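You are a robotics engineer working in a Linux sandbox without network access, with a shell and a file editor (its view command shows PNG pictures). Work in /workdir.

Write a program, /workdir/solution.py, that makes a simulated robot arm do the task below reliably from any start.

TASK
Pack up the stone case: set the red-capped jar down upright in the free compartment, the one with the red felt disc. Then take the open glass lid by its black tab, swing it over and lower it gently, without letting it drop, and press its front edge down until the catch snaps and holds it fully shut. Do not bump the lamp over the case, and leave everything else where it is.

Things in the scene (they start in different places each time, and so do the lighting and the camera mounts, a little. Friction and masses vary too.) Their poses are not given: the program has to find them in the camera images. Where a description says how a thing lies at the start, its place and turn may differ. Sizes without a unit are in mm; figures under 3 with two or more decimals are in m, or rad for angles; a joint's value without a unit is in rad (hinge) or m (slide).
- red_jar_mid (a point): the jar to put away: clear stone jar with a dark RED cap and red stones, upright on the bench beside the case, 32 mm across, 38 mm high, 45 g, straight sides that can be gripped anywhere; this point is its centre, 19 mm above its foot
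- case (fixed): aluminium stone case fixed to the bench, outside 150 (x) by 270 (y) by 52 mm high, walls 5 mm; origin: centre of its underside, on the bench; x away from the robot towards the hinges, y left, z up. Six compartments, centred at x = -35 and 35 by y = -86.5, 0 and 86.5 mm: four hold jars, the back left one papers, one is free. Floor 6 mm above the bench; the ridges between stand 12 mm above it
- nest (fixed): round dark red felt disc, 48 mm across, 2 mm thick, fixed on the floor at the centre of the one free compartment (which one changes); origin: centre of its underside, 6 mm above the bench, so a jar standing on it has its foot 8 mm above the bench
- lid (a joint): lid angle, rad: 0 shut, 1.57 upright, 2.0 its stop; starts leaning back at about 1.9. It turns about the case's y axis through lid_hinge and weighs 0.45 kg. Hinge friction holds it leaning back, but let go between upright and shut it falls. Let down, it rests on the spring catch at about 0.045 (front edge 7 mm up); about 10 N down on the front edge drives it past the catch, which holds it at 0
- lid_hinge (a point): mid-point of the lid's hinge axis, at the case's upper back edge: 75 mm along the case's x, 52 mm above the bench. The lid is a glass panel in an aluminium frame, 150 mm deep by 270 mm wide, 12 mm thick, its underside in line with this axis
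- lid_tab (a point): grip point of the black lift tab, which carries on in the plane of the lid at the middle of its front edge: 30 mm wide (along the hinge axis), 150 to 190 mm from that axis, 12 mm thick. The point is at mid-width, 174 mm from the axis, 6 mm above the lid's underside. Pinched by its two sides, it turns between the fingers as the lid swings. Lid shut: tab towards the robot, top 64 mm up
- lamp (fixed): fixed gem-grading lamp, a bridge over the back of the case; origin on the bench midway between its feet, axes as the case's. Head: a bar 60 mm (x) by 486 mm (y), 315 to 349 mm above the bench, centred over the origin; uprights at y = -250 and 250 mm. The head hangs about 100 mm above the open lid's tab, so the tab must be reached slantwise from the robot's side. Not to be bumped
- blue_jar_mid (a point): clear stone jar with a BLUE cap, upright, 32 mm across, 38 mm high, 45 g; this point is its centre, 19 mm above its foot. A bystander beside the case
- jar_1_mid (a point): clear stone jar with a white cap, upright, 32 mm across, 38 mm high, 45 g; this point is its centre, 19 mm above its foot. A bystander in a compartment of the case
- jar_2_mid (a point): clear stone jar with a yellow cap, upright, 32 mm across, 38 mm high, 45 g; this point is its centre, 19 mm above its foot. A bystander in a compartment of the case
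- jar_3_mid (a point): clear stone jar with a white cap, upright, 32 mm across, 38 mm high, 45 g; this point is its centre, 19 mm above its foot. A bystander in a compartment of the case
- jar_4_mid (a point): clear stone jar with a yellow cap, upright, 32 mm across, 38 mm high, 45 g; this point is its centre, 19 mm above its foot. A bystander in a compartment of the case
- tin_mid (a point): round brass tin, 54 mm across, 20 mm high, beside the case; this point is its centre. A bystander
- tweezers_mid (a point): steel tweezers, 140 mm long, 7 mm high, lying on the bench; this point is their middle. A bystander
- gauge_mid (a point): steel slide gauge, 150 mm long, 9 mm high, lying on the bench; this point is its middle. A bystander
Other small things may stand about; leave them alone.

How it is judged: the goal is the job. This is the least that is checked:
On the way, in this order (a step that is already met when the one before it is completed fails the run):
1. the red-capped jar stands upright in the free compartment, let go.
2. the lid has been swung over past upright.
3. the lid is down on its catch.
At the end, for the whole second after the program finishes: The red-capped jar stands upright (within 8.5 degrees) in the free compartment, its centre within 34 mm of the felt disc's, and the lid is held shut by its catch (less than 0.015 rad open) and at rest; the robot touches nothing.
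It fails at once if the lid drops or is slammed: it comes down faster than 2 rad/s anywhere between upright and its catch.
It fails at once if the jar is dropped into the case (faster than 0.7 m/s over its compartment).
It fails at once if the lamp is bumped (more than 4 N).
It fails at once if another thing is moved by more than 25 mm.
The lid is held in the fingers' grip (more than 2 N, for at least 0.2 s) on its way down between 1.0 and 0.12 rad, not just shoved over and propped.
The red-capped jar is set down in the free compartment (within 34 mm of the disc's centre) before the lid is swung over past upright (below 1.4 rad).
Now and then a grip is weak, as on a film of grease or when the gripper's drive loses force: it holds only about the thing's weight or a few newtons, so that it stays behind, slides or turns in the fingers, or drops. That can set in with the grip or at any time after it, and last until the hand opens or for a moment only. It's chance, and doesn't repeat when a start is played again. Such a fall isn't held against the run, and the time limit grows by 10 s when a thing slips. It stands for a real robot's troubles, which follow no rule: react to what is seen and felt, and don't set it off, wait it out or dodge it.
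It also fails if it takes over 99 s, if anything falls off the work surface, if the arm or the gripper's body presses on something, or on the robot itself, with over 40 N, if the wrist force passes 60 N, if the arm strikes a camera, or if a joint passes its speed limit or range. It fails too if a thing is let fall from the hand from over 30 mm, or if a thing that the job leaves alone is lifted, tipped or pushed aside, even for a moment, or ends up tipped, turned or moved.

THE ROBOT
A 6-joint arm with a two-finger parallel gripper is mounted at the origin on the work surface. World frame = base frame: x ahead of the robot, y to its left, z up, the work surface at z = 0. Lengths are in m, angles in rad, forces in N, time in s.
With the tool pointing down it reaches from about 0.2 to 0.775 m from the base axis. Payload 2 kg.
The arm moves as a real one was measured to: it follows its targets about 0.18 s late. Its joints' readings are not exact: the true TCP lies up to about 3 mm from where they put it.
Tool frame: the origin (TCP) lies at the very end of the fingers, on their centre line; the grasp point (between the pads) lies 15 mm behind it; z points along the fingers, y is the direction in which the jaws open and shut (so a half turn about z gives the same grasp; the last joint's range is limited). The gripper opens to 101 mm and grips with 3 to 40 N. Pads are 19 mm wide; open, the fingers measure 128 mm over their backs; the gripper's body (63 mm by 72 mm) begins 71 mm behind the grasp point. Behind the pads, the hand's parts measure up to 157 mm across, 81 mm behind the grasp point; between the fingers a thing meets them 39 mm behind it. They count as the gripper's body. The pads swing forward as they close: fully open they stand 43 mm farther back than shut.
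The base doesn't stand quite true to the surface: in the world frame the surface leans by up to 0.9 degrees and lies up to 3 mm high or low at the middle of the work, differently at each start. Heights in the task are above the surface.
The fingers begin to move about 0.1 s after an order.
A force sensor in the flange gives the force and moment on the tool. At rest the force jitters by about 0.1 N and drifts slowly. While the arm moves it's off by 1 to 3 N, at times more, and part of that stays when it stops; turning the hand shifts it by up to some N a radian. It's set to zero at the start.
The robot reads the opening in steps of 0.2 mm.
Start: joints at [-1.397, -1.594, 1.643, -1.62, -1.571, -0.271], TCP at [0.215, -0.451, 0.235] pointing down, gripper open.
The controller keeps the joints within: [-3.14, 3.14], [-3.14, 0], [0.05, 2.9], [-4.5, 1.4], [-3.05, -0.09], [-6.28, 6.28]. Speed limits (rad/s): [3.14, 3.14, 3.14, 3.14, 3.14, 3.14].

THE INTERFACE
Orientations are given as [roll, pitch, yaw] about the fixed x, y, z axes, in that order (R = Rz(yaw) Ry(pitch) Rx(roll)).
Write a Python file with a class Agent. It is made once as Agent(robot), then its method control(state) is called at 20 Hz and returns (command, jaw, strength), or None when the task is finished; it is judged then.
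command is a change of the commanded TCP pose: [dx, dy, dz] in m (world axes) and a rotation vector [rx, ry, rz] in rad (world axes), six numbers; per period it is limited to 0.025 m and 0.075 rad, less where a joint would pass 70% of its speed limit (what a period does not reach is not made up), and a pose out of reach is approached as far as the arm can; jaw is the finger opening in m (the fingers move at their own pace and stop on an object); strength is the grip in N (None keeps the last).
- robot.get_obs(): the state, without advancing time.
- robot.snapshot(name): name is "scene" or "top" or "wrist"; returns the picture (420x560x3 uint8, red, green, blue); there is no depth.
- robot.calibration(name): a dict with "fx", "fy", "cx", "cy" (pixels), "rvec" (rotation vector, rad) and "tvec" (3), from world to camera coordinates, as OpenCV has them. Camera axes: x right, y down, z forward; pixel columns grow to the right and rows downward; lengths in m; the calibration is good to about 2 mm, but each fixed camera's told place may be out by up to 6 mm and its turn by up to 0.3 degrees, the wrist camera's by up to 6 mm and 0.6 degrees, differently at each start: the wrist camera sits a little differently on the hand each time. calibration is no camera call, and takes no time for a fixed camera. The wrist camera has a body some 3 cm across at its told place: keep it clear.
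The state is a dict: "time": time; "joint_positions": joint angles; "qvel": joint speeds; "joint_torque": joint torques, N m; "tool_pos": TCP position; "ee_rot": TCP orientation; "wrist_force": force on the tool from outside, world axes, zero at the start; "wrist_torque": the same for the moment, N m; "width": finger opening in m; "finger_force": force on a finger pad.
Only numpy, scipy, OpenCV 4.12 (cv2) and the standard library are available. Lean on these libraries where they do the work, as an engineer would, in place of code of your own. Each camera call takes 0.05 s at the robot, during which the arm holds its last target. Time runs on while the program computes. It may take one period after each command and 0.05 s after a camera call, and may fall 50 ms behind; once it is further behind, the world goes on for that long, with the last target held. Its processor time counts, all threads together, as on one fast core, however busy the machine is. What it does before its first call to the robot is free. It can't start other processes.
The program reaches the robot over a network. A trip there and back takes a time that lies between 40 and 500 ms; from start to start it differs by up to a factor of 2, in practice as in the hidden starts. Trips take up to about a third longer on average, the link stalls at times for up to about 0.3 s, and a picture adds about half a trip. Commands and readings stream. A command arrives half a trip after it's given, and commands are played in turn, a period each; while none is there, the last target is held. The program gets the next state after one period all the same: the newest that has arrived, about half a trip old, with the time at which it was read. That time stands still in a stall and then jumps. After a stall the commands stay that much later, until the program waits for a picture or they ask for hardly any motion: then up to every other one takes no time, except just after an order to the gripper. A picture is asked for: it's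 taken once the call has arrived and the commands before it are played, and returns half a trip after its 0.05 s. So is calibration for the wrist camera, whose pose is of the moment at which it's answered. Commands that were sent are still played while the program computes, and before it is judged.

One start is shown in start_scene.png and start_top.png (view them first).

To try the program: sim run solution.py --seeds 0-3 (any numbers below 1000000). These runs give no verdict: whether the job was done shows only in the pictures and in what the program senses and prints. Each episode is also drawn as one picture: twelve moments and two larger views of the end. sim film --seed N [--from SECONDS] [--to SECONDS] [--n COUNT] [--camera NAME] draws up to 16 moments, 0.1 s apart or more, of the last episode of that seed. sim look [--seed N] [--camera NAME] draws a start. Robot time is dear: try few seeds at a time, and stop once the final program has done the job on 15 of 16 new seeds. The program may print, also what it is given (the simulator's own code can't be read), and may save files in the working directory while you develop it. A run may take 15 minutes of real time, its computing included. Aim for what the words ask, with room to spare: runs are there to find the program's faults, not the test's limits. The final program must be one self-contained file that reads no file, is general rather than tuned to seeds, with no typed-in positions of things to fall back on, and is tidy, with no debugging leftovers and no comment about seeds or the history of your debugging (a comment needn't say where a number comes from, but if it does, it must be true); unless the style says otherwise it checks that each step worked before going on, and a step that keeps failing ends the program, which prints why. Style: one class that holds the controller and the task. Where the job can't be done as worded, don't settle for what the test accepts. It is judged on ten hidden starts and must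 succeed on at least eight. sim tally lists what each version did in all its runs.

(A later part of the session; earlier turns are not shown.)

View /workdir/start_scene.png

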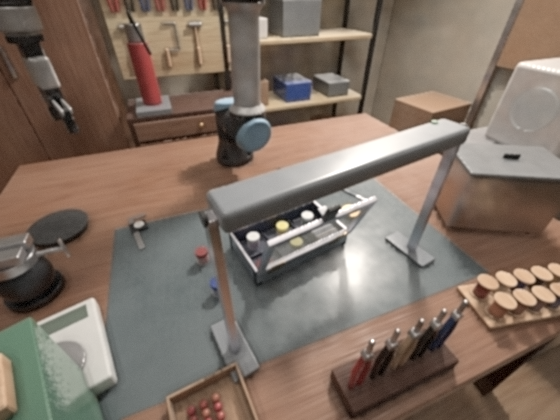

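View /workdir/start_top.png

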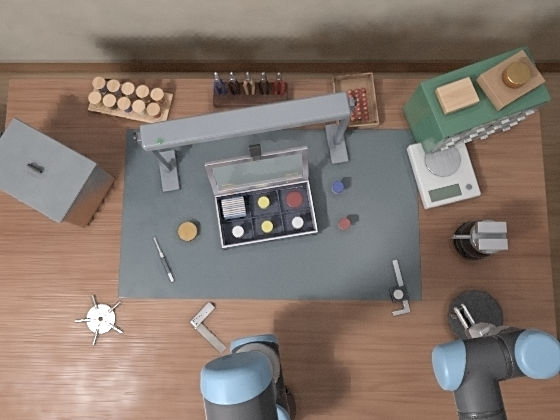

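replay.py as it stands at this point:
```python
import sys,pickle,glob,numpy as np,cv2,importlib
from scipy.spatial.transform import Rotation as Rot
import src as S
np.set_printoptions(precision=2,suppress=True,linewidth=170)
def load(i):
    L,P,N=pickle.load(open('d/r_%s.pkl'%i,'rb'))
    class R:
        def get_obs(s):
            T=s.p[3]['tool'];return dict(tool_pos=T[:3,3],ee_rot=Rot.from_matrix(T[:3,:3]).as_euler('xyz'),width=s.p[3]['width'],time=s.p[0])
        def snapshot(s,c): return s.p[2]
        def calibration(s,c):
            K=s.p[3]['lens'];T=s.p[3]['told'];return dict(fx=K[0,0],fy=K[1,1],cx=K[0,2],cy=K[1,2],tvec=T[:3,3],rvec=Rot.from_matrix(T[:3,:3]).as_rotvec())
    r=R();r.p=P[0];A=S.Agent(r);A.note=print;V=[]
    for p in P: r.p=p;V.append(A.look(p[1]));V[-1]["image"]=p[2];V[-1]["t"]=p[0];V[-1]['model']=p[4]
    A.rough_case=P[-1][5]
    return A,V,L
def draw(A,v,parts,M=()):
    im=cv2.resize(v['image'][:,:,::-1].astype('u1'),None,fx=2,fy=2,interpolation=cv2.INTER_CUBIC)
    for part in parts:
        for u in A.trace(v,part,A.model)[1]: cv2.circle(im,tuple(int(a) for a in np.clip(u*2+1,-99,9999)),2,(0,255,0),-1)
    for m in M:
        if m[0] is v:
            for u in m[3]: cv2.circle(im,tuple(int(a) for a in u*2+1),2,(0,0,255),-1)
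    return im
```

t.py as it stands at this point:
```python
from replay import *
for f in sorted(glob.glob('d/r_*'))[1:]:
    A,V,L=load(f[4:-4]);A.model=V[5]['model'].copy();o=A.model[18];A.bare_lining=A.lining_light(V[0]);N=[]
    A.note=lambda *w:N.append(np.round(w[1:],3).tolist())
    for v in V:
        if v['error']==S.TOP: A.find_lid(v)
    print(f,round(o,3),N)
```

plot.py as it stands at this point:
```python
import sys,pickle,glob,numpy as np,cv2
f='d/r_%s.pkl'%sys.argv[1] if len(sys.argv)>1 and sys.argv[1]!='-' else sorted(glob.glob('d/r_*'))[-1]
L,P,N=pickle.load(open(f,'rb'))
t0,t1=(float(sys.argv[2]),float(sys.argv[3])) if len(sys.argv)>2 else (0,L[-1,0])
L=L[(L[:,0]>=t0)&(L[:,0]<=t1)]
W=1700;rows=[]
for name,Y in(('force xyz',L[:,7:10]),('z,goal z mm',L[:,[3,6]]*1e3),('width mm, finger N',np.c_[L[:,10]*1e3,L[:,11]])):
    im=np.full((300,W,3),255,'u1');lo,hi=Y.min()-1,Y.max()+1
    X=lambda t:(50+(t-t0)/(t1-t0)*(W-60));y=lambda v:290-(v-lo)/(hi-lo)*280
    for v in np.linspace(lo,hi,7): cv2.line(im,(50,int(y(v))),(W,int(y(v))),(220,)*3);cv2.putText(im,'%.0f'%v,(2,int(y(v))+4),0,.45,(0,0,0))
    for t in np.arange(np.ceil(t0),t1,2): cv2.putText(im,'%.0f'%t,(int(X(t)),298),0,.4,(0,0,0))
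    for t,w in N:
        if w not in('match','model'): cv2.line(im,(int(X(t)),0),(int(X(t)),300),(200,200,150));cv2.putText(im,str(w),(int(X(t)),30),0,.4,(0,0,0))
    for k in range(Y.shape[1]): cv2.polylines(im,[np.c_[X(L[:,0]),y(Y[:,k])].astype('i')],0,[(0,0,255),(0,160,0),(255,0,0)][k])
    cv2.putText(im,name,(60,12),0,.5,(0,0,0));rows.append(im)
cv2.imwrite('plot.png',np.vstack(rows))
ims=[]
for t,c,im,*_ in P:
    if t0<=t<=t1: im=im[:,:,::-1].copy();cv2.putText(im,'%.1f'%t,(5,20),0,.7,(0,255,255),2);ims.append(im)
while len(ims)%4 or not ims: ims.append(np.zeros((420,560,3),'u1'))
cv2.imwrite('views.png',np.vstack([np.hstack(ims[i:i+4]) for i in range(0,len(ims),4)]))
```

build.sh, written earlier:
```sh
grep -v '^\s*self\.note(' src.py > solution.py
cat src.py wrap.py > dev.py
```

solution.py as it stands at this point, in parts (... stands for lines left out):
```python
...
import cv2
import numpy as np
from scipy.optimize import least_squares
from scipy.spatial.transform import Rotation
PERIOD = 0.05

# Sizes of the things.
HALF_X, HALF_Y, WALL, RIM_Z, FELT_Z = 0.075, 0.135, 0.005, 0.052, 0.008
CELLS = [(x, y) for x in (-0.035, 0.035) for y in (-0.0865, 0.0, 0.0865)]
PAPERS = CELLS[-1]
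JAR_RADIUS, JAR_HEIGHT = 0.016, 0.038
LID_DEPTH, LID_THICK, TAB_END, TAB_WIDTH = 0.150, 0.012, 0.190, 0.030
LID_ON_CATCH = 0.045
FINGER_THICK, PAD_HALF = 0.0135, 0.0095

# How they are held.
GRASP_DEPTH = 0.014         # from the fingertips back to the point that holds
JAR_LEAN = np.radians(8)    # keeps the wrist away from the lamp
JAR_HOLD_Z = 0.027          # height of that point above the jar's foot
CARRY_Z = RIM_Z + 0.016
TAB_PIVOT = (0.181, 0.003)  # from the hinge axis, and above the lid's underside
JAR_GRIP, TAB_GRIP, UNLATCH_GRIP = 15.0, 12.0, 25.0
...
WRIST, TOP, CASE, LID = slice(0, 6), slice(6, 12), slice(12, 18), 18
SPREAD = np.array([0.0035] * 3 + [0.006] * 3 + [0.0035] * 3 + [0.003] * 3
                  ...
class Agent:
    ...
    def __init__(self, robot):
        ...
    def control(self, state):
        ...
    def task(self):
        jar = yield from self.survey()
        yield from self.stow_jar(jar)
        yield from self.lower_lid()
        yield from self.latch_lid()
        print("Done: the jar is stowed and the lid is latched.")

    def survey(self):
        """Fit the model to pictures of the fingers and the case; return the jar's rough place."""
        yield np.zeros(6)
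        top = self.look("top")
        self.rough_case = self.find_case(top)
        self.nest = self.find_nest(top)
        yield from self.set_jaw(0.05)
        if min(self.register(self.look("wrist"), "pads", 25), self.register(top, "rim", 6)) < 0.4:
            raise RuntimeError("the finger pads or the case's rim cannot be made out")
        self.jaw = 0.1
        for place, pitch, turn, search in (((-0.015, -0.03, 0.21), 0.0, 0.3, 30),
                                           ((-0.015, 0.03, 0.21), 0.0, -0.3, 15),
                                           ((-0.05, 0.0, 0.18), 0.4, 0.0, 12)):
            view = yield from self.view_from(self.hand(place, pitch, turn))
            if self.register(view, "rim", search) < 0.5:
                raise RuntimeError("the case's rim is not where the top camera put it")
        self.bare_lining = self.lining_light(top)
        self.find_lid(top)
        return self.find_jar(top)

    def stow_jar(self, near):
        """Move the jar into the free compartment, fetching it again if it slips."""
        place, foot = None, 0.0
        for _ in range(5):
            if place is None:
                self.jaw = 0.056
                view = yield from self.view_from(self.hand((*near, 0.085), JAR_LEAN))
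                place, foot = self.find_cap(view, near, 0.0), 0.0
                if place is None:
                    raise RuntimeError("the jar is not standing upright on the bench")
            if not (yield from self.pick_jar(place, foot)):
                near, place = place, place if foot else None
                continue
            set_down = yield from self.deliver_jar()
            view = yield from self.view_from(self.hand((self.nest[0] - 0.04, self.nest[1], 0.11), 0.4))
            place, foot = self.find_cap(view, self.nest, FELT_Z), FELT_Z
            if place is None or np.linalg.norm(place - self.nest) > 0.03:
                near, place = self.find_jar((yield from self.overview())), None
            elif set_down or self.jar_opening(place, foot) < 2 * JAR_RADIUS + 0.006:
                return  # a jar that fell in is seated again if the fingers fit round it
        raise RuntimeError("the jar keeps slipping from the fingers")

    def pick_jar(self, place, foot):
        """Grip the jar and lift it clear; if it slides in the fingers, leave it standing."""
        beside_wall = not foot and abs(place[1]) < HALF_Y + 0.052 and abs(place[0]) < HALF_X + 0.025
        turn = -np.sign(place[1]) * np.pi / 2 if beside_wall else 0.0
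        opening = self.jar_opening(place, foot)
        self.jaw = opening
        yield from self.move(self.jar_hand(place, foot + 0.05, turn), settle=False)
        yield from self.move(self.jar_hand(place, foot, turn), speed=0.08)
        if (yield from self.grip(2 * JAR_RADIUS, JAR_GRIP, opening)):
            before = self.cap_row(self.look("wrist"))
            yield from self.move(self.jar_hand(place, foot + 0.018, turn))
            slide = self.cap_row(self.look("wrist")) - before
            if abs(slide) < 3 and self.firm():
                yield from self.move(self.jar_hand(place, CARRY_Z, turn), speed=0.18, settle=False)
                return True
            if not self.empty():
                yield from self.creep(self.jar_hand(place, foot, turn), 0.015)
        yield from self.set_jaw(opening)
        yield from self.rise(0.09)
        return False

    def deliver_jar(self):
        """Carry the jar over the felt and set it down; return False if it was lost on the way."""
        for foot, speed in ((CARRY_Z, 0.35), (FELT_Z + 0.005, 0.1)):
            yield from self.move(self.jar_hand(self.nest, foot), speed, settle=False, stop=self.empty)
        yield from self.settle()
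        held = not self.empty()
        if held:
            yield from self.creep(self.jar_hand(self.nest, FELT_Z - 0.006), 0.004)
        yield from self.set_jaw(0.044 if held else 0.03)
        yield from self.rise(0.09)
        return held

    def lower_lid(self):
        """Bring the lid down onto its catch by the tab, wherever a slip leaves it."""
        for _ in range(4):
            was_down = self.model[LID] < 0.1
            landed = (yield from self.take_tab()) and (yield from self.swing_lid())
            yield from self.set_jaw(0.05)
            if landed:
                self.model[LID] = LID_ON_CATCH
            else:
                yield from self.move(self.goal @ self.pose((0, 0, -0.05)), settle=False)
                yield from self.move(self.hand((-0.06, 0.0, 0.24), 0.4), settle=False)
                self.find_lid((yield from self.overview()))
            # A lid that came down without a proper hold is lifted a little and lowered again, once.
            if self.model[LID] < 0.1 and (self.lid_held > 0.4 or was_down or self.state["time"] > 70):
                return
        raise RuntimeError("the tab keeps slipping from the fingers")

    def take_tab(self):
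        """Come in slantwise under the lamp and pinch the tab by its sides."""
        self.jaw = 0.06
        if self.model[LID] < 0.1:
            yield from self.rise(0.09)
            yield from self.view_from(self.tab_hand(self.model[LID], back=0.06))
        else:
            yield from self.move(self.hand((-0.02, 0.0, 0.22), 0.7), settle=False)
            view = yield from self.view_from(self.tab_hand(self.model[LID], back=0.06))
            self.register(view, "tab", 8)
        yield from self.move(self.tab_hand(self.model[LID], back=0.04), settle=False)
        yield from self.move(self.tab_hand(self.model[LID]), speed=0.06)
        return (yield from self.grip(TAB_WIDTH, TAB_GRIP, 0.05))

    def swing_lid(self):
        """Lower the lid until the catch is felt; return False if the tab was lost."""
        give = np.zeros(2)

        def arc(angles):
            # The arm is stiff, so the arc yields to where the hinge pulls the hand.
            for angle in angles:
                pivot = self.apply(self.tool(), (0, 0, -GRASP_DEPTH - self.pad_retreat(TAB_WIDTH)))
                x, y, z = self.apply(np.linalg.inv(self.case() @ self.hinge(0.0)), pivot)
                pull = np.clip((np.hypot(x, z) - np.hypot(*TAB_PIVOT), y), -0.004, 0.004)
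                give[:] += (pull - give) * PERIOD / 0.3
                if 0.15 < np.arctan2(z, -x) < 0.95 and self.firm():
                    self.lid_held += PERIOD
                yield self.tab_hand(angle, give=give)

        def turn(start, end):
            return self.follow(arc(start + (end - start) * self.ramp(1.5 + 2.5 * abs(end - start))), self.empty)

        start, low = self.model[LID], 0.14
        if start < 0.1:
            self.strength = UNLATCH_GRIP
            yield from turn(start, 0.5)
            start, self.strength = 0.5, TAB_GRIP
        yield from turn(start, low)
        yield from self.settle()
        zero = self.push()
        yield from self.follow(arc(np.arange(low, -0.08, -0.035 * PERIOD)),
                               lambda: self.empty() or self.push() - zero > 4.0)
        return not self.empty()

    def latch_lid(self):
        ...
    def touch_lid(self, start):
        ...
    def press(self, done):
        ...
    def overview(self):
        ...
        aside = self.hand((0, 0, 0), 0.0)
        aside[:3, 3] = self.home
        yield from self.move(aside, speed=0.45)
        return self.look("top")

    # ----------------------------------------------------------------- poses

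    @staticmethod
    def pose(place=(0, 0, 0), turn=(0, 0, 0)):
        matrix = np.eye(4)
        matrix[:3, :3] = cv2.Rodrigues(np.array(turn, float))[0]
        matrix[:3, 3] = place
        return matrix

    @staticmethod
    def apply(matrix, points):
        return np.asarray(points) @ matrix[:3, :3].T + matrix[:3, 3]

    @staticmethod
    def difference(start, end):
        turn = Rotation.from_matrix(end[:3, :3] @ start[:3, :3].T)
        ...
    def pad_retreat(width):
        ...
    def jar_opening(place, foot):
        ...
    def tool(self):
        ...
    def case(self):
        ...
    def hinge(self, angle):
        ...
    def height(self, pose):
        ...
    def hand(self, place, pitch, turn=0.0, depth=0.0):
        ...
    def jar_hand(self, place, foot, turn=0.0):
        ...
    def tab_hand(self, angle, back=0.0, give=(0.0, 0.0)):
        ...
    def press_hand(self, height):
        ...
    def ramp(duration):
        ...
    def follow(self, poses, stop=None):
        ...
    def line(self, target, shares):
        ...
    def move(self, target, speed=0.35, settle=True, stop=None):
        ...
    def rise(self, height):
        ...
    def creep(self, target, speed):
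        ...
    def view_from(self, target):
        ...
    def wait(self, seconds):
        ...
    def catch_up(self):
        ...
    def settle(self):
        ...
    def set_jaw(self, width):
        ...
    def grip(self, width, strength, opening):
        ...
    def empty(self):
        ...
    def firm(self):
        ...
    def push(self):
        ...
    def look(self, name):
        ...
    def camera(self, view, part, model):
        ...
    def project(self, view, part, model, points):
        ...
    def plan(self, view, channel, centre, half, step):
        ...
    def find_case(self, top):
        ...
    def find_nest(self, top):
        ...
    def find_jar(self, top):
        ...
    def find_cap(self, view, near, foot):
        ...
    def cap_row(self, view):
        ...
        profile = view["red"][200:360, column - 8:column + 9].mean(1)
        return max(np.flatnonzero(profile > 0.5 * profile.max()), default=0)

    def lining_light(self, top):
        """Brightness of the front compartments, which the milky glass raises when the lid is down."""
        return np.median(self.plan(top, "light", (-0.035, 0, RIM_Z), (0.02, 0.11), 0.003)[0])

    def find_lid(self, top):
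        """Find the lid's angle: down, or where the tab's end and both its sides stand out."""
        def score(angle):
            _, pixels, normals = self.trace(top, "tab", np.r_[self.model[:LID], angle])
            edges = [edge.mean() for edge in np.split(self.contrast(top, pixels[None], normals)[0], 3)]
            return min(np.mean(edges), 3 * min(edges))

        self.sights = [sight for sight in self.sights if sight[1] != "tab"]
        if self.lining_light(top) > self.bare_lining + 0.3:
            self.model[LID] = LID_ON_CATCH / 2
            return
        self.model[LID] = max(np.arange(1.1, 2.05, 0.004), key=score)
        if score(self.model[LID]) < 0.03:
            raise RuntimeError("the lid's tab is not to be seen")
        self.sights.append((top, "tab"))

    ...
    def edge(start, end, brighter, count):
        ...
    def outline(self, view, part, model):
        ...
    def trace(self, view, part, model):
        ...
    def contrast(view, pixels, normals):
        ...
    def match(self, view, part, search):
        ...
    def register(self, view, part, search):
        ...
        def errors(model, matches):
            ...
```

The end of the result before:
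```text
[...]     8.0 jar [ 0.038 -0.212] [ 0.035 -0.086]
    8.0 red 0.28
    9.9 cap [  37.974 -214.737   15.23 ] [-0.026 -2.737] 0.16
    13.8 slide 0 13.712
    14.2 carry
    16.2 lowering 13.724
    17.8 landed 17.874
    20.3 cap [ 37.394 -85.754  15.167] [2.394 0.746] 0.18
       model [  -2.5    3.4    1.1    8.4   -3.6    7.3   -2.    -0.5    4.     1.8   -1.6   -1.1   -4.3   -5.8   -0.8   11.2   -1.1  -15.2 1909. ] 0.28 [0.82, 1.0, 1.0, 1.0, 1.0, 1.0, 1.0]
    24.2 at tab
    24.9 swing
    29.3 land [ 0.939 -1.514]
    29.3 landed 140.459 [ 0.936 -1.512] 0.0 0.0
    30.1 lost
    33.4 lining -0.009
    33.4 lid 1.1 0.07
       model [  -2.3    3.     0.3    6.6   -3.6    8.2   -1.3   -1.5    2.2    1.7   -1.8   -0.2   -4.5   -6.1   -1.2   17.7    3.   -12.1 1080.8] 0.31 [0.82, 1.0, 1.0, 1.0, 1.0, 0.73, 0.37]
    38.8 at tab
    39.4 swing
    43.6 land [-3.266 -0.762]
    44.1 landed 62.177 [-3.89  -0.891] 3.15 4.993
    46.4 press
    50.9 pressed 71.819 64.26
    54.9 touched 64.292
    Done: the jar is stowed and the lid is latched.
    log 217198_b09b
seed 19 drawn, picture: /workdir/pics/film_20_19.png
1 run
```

```bash
cd /workdir; cat > t.py <<'E'
from replay import *
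ims=[]
for f in('217061_ab43','217198_b09b'):
    A,V,L=load(f)
    i=[k for k,v in enumerate(V) if v['error']==S.TOP][-1]
    A.model=V[i+1]['model'].copy();im=draw(A,V[i],['tab']);c=A.trace(V[i],'tab',A.model)[1].mean(0).astype(int)*2
    ims.append(cv2.resize(im[c[1]-105:c[1]+105,c[0]-140:c[0]+140],(840,630),interpolation=cv2.INTER_CUBIC))
    A.model=V[-1]['model'].copy();ims.append(draw(A,V[i+1],['tab','rim'])[:630,100:940])
cv2.imwrite('m.png',np.vstack([np.hstack(ims[:2]),np.hstack(ims[2:])]))
E
python3 t.py; python3 plot.py 217061_ab43 26 62
```

View /workdir/m.png

View /workdir/plot.png

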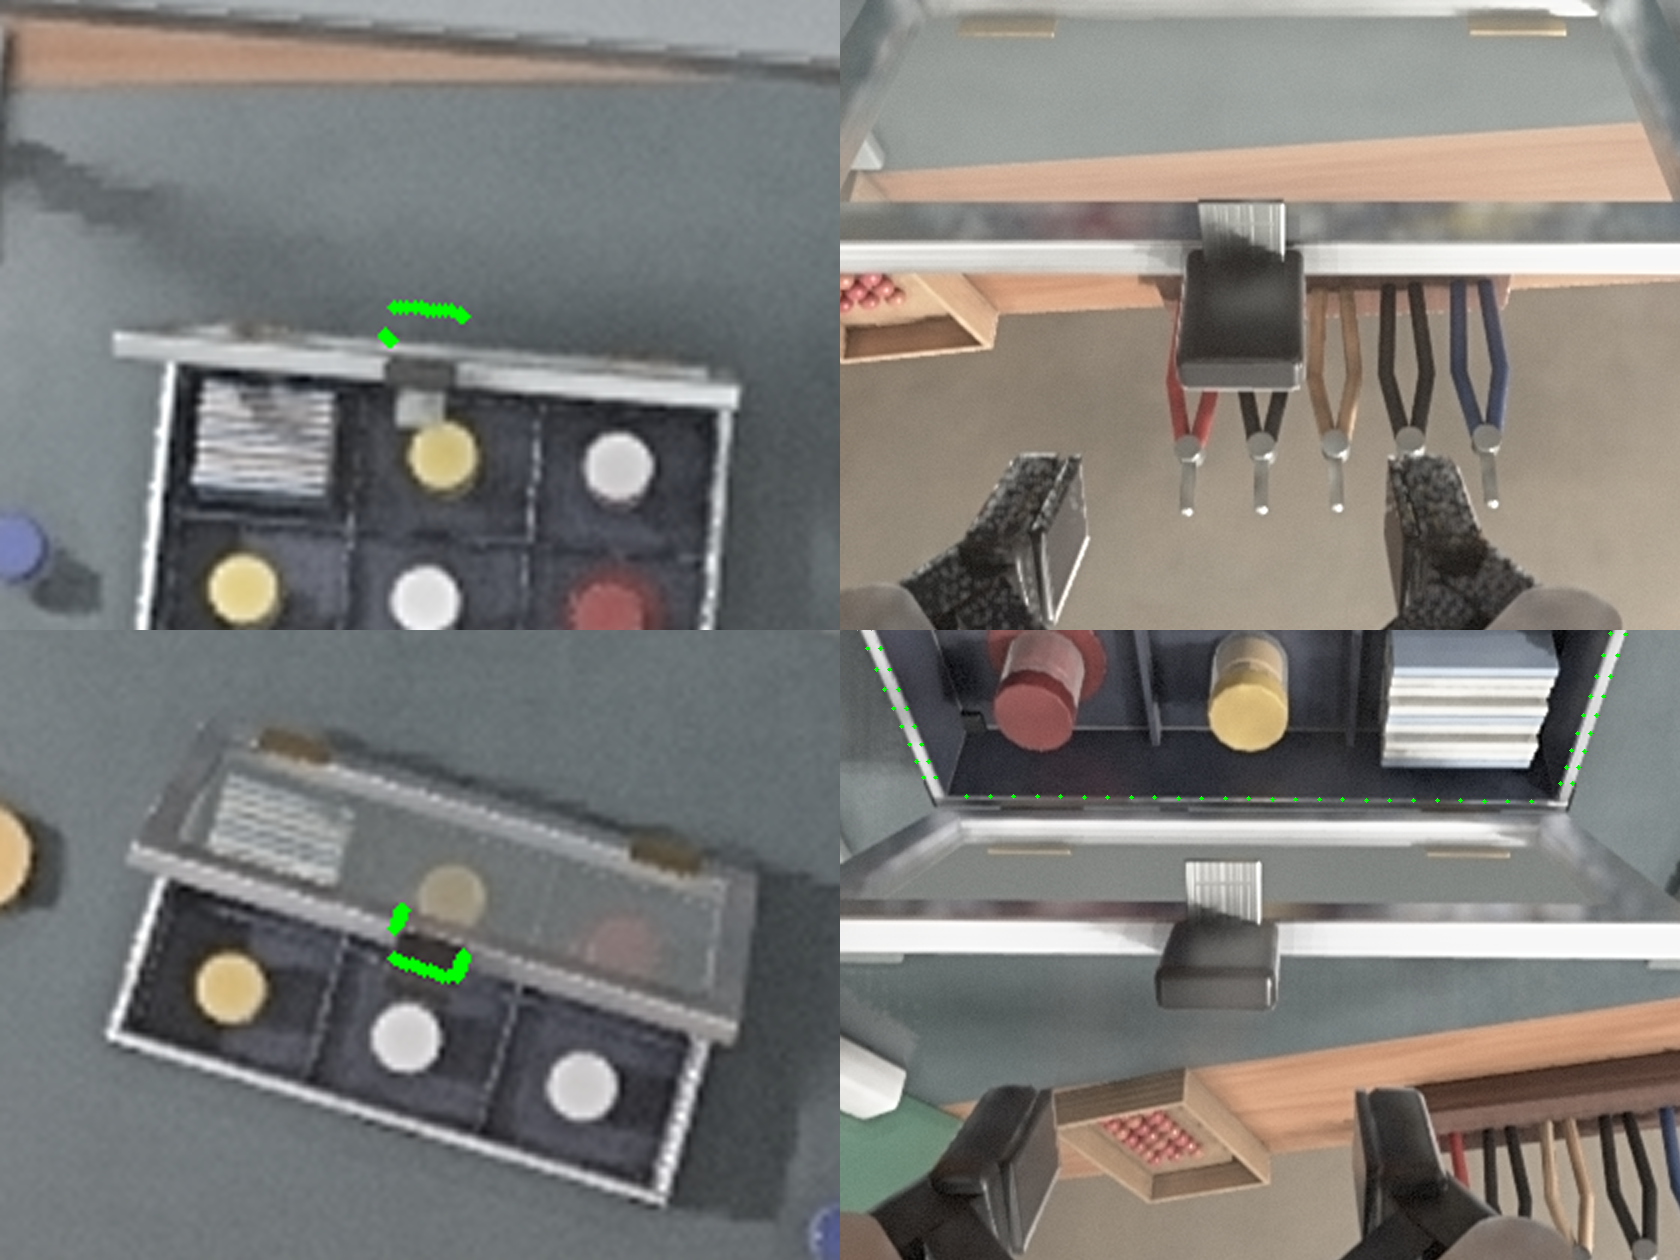

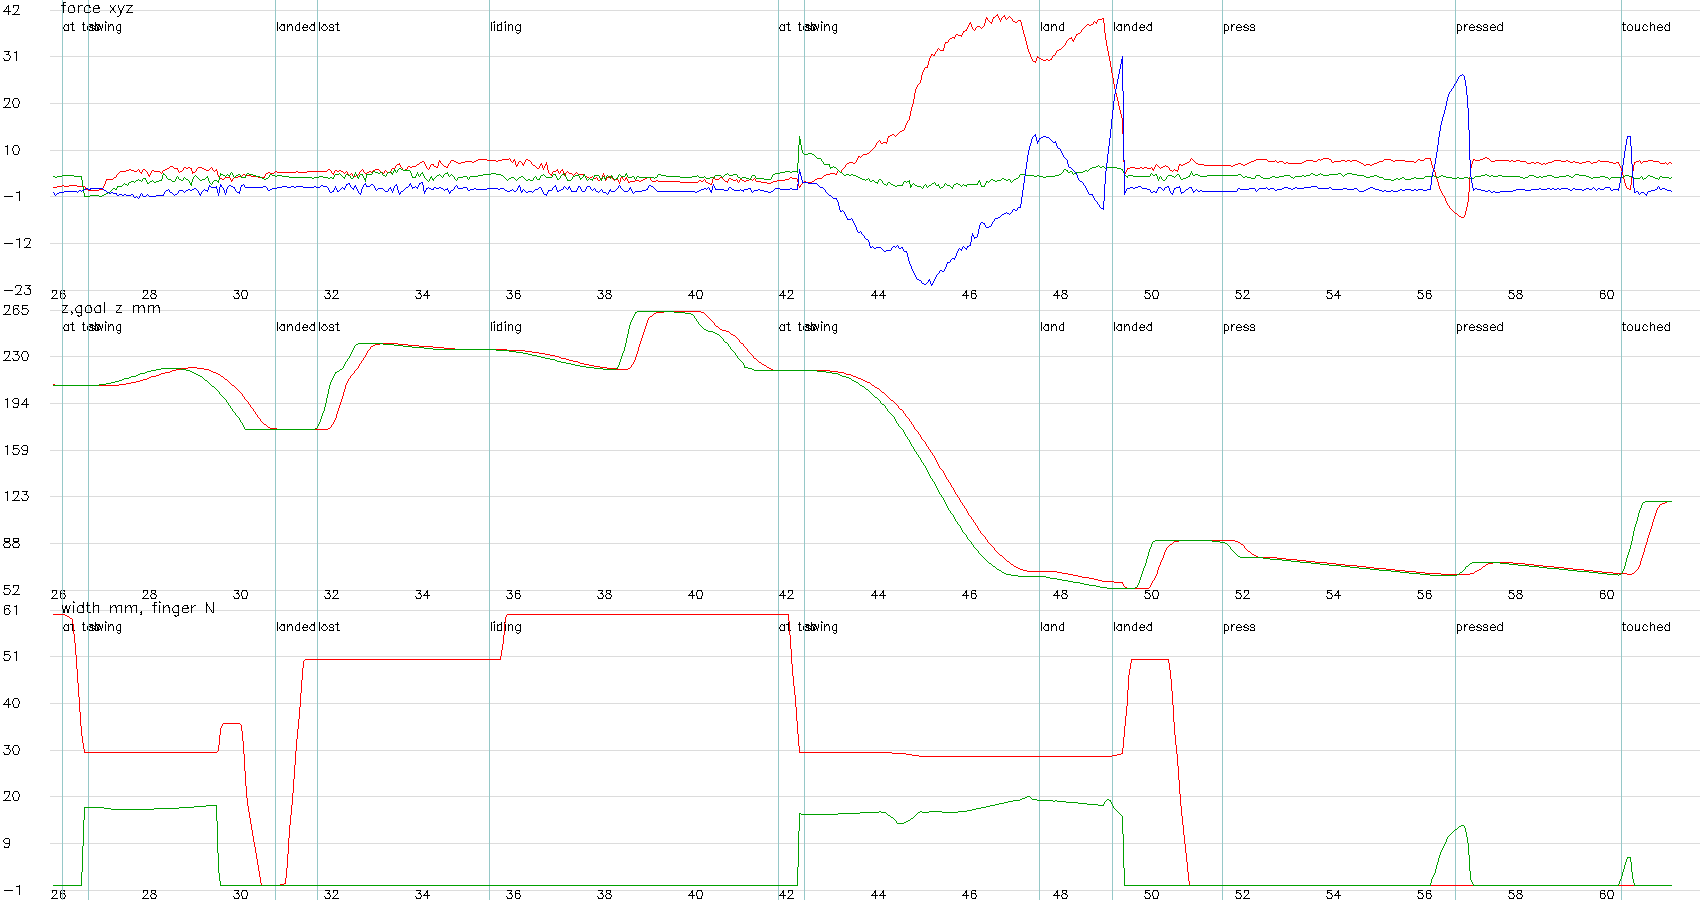

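```bash
cd /workdir; python3 - <<'E'
s=open('src.py').read()
a=s.index("    def find_lid(");b=s.index("    @staticmethod\n    def edge(")
s=s[:a]+'''    def find_tab(self, view, low, high, slack):
        """Set the lid's angle to where the tab's end and both sides stand out; return whether they do.

        The outline may lie up to `slack` pixels to either side of the model's.
        """
        shifts = np.outer(np.arange(-slack, slack + 1), (1, 0))[:, None]

        def score(angle):
            _, pixels, normals = self.trace(view, "tab", np.r_[self.model[:LID], angle])
            edges = self.contrast(view, pixels + shifts, normals).reshape(-1, 3, 10).mean(2)
            return np.minimum(edges.mean(1), 3 * edges.min(1)).max()

        self.model[LID] = max(np.arange(low, high, 0.003), key=score)
        self.note("lid", self.model[LID], score(self.model[LID]))
        return score(self.model[LID]) > 0.045

'''+s[b:]
s=s.replace('''        self.find_lid(top)
''','''        if not self.find_tab(top, LID_BACK, 2.05, 0):
            raise RuntimeError("the open lid's tab is not to be seen")
        self.sights.append((top, "tab"))
''')
s=s.replace("LID_ON_CATCH = 0.045\n","LID_ON_CATCH, LID_DOWN, LID_BACK = 0.045, 0.1, 1.6  # angles: resting, at most down, at least leaning back\n")
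a=s.index("    def lower_lid(");b=s.index("    def swing_lid(")
s=s[:a]+'''    def lower_lid(self):
        """Bring the lid down onto its catch by the tab, wherever a slip leaves it."""
        self.jaw = 0.06
        yield from self.move(self.hand((-0.02, 0.0, 0.22), 0.7), settle=False)
        self.register((yield from self.view_from(self.tab_hand(self.model[LID], back=0.06))), "tab", 8)
        for _ in range(4):
            was_down = self.model[LID] < LID_DOWN
            landed = (yield from self.take_tab()) and (yield from self.swing_lid())
            yield from self.set_jaw(0.05)
            if landed:
                self.model[LID] = LID_ON_CATCH
            else:
                yield from self.find_lid()
            # A lid that came down without a proper hold is lifted a little and lowered again, once.
            if self.model[LID] < LID_DOWN and (self.lid_held > 0.4 or was_down or self.state["time"] > 70):
                return
        raise RuntimeError("the tab keeps slipping from the fingers")

    def find_lid(self):
        """After a slip, back off and see whether the lid fell, leans back, or stands on its hinge's friction."""
        self.note("lost")
        yield from self.move(self.goal @ self.pose((0, 0, -0.05)), settle=False)
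        yield from self.move(self.hand((-0.13, 0.0, 0.27), 0.2), settle=False)
        top = yield from self.overview()
        self.note("lining", self.lining_light(top) - self.bare_lining)
        if self.lining_light(top) > self.bare_lining + 0.2:
            self.model[LID] = LID_ON_CATCH / 2
            yield from self.view_from(self.tab_hand(self.model[LID], back=0.08))
            return
        self.jaw = 0.06
        view = yield from self.view_from(self.hand((0.0, 0.0, 0.3), 0.45))
        if not (self.find_tab(top, LID_BACK, 2.05, 0) or self.find_tab(view, 0.85, LID_BACK + 0.1, 4)):
            raise RuntimeError("the lid's tab is not to be seen after a slip")

    def take_tab(self):
        """Come in along the fingers, slantwise under the lamp, and pinch the tab by its sides."""
        yield from self.move(self.tab_hand(self.model[LID], back=0.04), settle=False)
        yield from self.move(self.tab_hand(self.model[LID]), speed=0.06)
        self.note("at tab")
        return (yield from self.grip(TAB_WIDTH, TAB_GRIP, 0.05))

'''+s[b:]
s=s.replace("if start < 0.1:","if start < LID_DOWN:").replace("self.model[LID], 0.14","self.model[LID], 0.16")
open('src.py','w').write(s)
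E
cat > t.py <<'E'
from replay import *
for f in sorted(glob.glob('d/r_*'))[1:]:
    A,V,L=load(f[4:-4]);A.model=V[5]['model'].copy();o=A.model[18];N=[]
    A.note=lambda *w:N.append(np.round(w[1:],3).tolist())
    for v in V:
        if v['error']==S.TOP: A.find_tab(v,1.6,2.05,0)
    print(f,round(o,3),N)
E
python3 t.py; sh build.sh
cat > mk.sh <<'X'
cat dev.py > $1; cat >> $1 <<E

_C=Agent
class Agent(_C):
    plan_=$2
    def control(s,st):
        o=super().control(st)
        if o is None: return o
        for key,delay in s.plan_:
            t=[n[0] for n in s._notes if n[1]==key]
            if t and 0<=st['time']-t[0]-delay<0.5: return o[0],0.036,o[2]
        return o
E
X
sh mk.sh fa.py "[('swing',2.5)]"; sh mk.sh fb.py "[('swing',3.25)]"
sim run fa.py --seeds 13; sim run fb.py --seeds 15
```

```text
d/r_215867850.pkl 1.894 [[1.888, 0.142]]
d/r_216096716.pkl 1.94 [[1.939, 0.101]]
d/r_216096717.pkl 1.872 [[1.87, 0.274]]
d/r_216355_0bd6.pkl 1.884 [[1.885, 0.141]]
d/r_216355_1bf3.pkl 1.936 [[1.936, 0.166]]
d/r_216355_5c2e.pkl 1.912 [[1.912, 0.125]]
d/r_216355_ccb8.pkl 1.88 [[1.873, 0.269]]
d/r_216453_44f5.pkl 1.96 [[1.957, 0.214]]
d/r_216463_b356.pkl 1.896 [[1.897, 0.202]]
d/r_216683_f170.pkl 1.952 [[1.951, 0.218], [1.951, 0.218]]
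d/r_216748_d988.pkl 1.912 [[1.909, 0.269], [1.909, 0.269]]
d/r_216803_33bf.pkl 1.94 [[1.939, 0.162], [1.927, 0.002], [2.032, 0.003], [2.032, 0.003], [1.939, 0.002]]
d/r_217061_ab43.pkl 1.952 [[1.951, 0.218], [1.732, 0.001]]
d/r_217198_b09b.pkl 1.896 [[1.894, 0.127], [1.804, 0.002]]
seed 13: ran (63.48 s, 0.51 s of it while the program computed)
  peaks (forces smoothed over 0.04 s; joint_speed as a share of its limit): {'wrist_N': 17.93, 'joint_speed': 0.59}
  printed:
    0.2 case 0.688 [0.566 0.06 ] -0.105
    8.3 lid 1.951 0.218
    8.3 red 0.267
       model [ 2.8  2.9 -2.1  8.2  1.8  3.1 -0.2 -2.4  0.3  2.5 -0.2 -0.2 -8.2 -0.9  0.3  5.7 12.   4.6  0. ] 0.23 [0.8, 1.0, 1.0, 1.0, 1.0]
    8.3 jar [-0.054 -0.21 ] [-0.035 -0.086]
    8.3 red 0.267
    10.2 cap [ -51.341 -210.945   15.174] [ 2.659 -0.945] 0.16
    14.5 slide 0 13.722
    15.0 carry
    16.9 lowering 13.732
    18.6 landed 17.566
    21.4 cap [-32.724 -85.788  14.916] [2.276 0.712] 0.279
       model [   2.6    3.    -2.     8.9    2.3    2.9   -0.9   -1.1    3.2    2.8   -0.2   -1.    -8.1   -0.9    0.4    6.5   11.5    4.5 1969.5] 0.27 [0.8, 1.0, 1.0, 1.0, 1.0, 1.0, 1.0]
    25.9 at tab
    26.7 swing
    30.7 land [ 0.252 -1.239]
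    30.7 landed 174.784 [ 0.254 -1.238] 0.0 0.0
    31.6 lost
    35.3 lining -0.102
    38.8 lid 1.6 0.003
    38.8 lid 1.327 0.105
       model [   2.6    3.    -2.     8.9    2.3    2.9   -0.9   -1.1    3.2    2.8   -0.2   -1.    -8.1   -0.9    0.4    6.5   11.5    4.5 1969.5] 0.27 [0.8, 1.0, 1.0, 1.0, 1.0, 1.0, 1.0]
    41.0 at tab
    41.7 swing
    46.5 land [-0.304 -2.022]
    49.7 landed 49.574 [-0.338 -2.167] 3.45 8.029
    52.2 press
    57.3 pressed 72.065 64.612
    61.0 touched 64.634
    Done: the jar is stowed and the lid is latched.
    log 217388_cd88
seed 13 drawn, picture: /workdir/pics/film_21_13.png
1 run
seed 15: ran (60.29 s, 0.43 s of it while the program computed)
  peaks (forces smoothed over 0.04 s; joint_speed as a share of its limit): {'wrist_N': 18.46, 'joint_speed': 0.53}
  printed:
    0.2 case 0.642 [0.518 0.099] 0.279
    7.9 lid 1.906 0.162
    7.9 red 0.213
       model [-5.2  0.4 -2.1 -5.1 -4.4  5.6 -0.5  0.2  0.6 -0.3 -0.5 -0.1  0.3 -0.5 -0.2  9.1 -3.1 12.2  0. ] 0.24 [0.75, 1.0, 0.98, 1.0, 0.97]
    7.9 jar [-0.062 -0.218] [0.035 0.   ]
    7.9 red 0.213
    9.7 cap [ -60.976 -219.665   14.9  ] [ 1.024 -1.665] 0.165
    13.6 slide 0 13.714
    14.1 carry
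    16.5 lowering 13.725
    17.9 landed 18.39
    20.3 cap [39.779  1.065 15.224] [4.779 1.065] 0.255
       model [  -5.2    0.2   -2.4   -5.7   -3.9    3.3   -0.4    1.4    3.    -0.    -0.7   -0.5    0.3   -0.5   -0.5   12.9   -0.3   10.2 1922.2] 0.3 [0.75, 1.0, 0.98, 1.0, 0.98, 1.0, 0.97]
    24.2 at tab
    24.8 swing
    29.4 land [ 0.777 -1.194]
    29.4 landed 130.997 [ 0.774 -1.192] 0.0 0.0
    30.1 lost
    33.6 lining 0.46
       model [  -5.2    0.2   -2.4   -5.7   -3.9    3.3   -0.4    1.4    3.    -0.    -0.7   -0.5    0.3   -0.5   -0.5   12.9   -0.3   10.2 1922.2] 0.3 [0.75, 1.0, 0.98, 1.0, 0.98, 1.0, 0.97]
    38.9 at tab
    39.4 swing
    44.8 land [ 0.71  -1.522]
    47.5 landed 52.016 [ 0.218 -1.629] 5.0 7.63
    49.8 press
    54.5 pressed 71.217 63.807
    57.9 touched 63.843
    Done: the jar is stowed and the lid is latched.
    log 217536_0e9b
seed 15 drawn, picture: /workdir/pics/film_22_15.png
1 run
```

```bash
cd /workdir; python3 - <<'E'
s=open('src.py').read()
s=s.replace("beside_wall = not foot and abs(place[1]) < HALF_Y + 0.052 and","beside_wall = HALF_Y < abs(place[1]) < HALF_Y + 0.052 and")
s=s.replace('''            yield from self.move(self.jar_hand(self.nest, foot), speed''','''            self.note("leg%d" % (foot < 0.03))
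            yield from self.move(self.jar_hand(self.nest, foot), speed''')
open('src.py','w').write(s)
E
sh build.sh; sh mk.sh fa.py "[('leg1',0.3)]"; sed -i 's/HALF_Y + 0.052 and/HALF_Y + 0.2 and/; s/^        yield from self.lower_lid()/        return/' fa.py; sim run fa.py --seeds 16-17
```

```text
seed 16: ran (28.56 s, 0.35 s of it while the program computed)
  peaks (forces smoothed over 0.04 s; joint_speed as a share of its limit): {'wrist_N': 48.8, 'joint_speed': 0.56}
  printed:
    0.2 case 0.693 [0.509 0.042] -0.279
    8.2 lid 1.867 0.265
    8.2 red 0.266
       model [-0.3  4.2 -2.6 -2.3 -2.2  2.3  3.2  0.9  0.6 -1.1  3.4 -0.2 -2.6  8.5  1.4 -0.2  9.7 -4.7  0. ] 0.25 [0.85, 1.0, 1.0, 1.0, 0.99]
    8.2 jar [ 0.028 -0.208] [ 0.035 -0.086]
    8.2 red 0.266
    10.1 cap [  29.626 -207.799   15.021] [1.626 0.201] 0.177
    15.7 slide 0 14.0
    16.2 carry
    16.2 leg0
    18.5 leg1
    19.9 lowering 15.468
    21.7 landed 19.283
    24.3 cap [ 30.633 -82.256   9.865] [-4.367  4.244] 2.661
    27.2 red 0.006
    Giving up: the jar stands neither on the bench nor in the free compartment
    log 217666_a44a
seed 17: stopped at 20.15 s: the force at the wrist passed 60 N (20.15 s, 0.35 s of it while the program computed)
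  peaks (forces smoothed over 0.04 s; joint_speed as a share of its limit): {'wrist_N': 62.25, 'joint_speed': 0.54}
  printed:
    0.2 case 0.734 [ 0.515 -0.036] -0.035
    7.9 lid 1.939 0.112
    7.9 red 0.276
       model [-0.3 -1.3 -4.7  1.9 -0.8  7.1 -1.5  2.9  1.7 -3.2 -1.7  0.   6.  -4.7  0.5 11.   3.5 -6.1  0. ] 0.29 [1.0, 1.0, 1.0, 1.0, 1.0]
    7.9 jar [ 0.03  -0.214] [-0.035  0.086]
    7.9 red 0.276
    9.9 cap [  30.164 -215.645   15.467] [ 0.164 -1.645] 0.146
    14.2 bad grip 0.032 6.125
    16.6 slide 1 13.77
    17.0 carry
    17.0 leg0
    19.3 leg1
seed 16 drawn, picture: /workdir/pics/film_24_16.png
seed 17 drawn, picture: /workdir/pics/film_24_17.png
2 run
```

```bash
cd /workdir; python3 - <<'E'
s=open('src.py').read()
s=s.replace('''speed, settle=False, stop=self.empty)
        yield from self.settle()
        held''','''speed, settle=False,
                                 stop=lambda: self.empty() or self.state["finger_force"] < 0.5)
        yield from self.settle()
        held''')
s=s.replace("(FELT_Z + 0.005, 0.1))","(FELT_Z + 0.005, 0.08))")
s=s.replace('''            self.note("bad grip", self.state["width"], self.state["finger_force"])
''','''            print("The grip is not firm; letting go.")
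''')
s=s.replace('''            if not self.empty():
                yield from self.creep(self.jar_hand(place, foot, turn), 0.015)''','''            print("The jar slid in the fingers; leaving it standing.")
            if not self.empty():
                yield from self.creep(self.jar_hand(place, foot, turn), 0.015)''')
s=s.replace('''        yield from self.set_jaw(0.044 if held else 0.03)''','''        else:
            print("The jar slipped out on the way.")
        yield from self.set_jaw(0.044 if held else 0.03)''')
s=s.replace('''        self.note("lost")
''','''        print("The tab is not in the fingers; looking for the lid.")
''')
s=s.replace('''                near, place = place, place if foot else None
''','''                if not foot:
                    near, place = place, None
''')
open('src.py','w').write(s)
E
sh build.sh; grep -n "note\|seed" solution.py; python3 -m pyflakes solution.py 2>/dev/null; awk 'length>120' solution.py; sim run solution.py --seeds 100-107
```

```text
seed 100: ran (48.04 s, 0.38 s of it while the program computed)
  peaks (forces smoothed over 0.04 s; joint_speed as a share of its limit): {'wrist_N': 24.01, 'joint_speed': 0.57}
  printed:
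    Done: the jar is stowed and the lid is latched.
seed 101: ran (50.65 s, 0.45 s of it while the program computed)
  peaks (forces smoothed over 0.04 s; joint_speed as a share of its limit): {'wrist_N': 20.25, 'joint_speed': 0.58}
  printed:
    Done: the jar is stowed and the lid is latched.
seed 102: ran (48.18 s, 0.47 s of it while the program computed)
  peaks (forces smoothed over 0.04 s; joint_speed as a share of its limit): {'wrist_N': 25.61, 'joint_speed': 0.56}
  printed:
    Done: the jar is stowed and the lid is latched.
seed 103: ran (50.37 s, 0.42 s of it while the program computed)
  peaks (forces smoothed over 0.04 s; joint_speed as a share of its limit): {'wrist_N': 21.51, 'joint_speed': 0.59}
  printed:
    Done: the jar is stowed and the lid is latched.
seed 104: ran (49.83 s, 0.47 s of it while the program computed)
  peaks (forces smoothed over 0.04 s; joint_speed as a share of its limit): {'wrist_N': 17.93, 'joint_speed': 0.56}
  printed:
    Done: the jar is stowed and the lid is latched.
seed 105: ran (50.8 s, 0.44 s of it while the program computed)
  peaks (forces smoothed over 0.04 s; joint_speed as a share of its limit): {'wrist_N': 18.55, 'joint_speed': 0.57}
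  printed:
    Done: the jar is stowed and the lid is latched.
seed 106: ran (50.07 s, 0.45 s of it while the program computed)
  peaks (forces smoothed over 0.04 s; joint_speed as a share of its limit): {'wrist_N': 18.9, 'joint_speed': 0.55}
  printed:
    Done: the jar is stowed and the lid is latched.
seed 107: ran (48.5 s, 0.42 s of it while the program computed)
  peaks (forces smoothed over 0.04 s; joint_speed as a share of its limit): {'wrist_N': 18.97, 'joint_speed': 0.59}
  printed:
    Done: the jar is stowed and the lid is latched.
seed 100 drawn, picture: /workdir/pics/film_32_100.png
seed 101 drawn, picture: /workdir/pics/film_32_101.png
seed 102 drawn, picture: /workdir/pics/film_32_102.png
seed 103 drawn, picture: /workdir/pics/film_32_103.png
seed 104 drawn, picture: /workdir/pics/film_32_104.png
seed 105 drawn, picture: /workdir/pics/film_32_105.png
seed 106 drawn, picture: /workdir/pics/film_32_106.png
seed 107 drawn, picture: /workdir/pics/film_32_107.png
8 run
```

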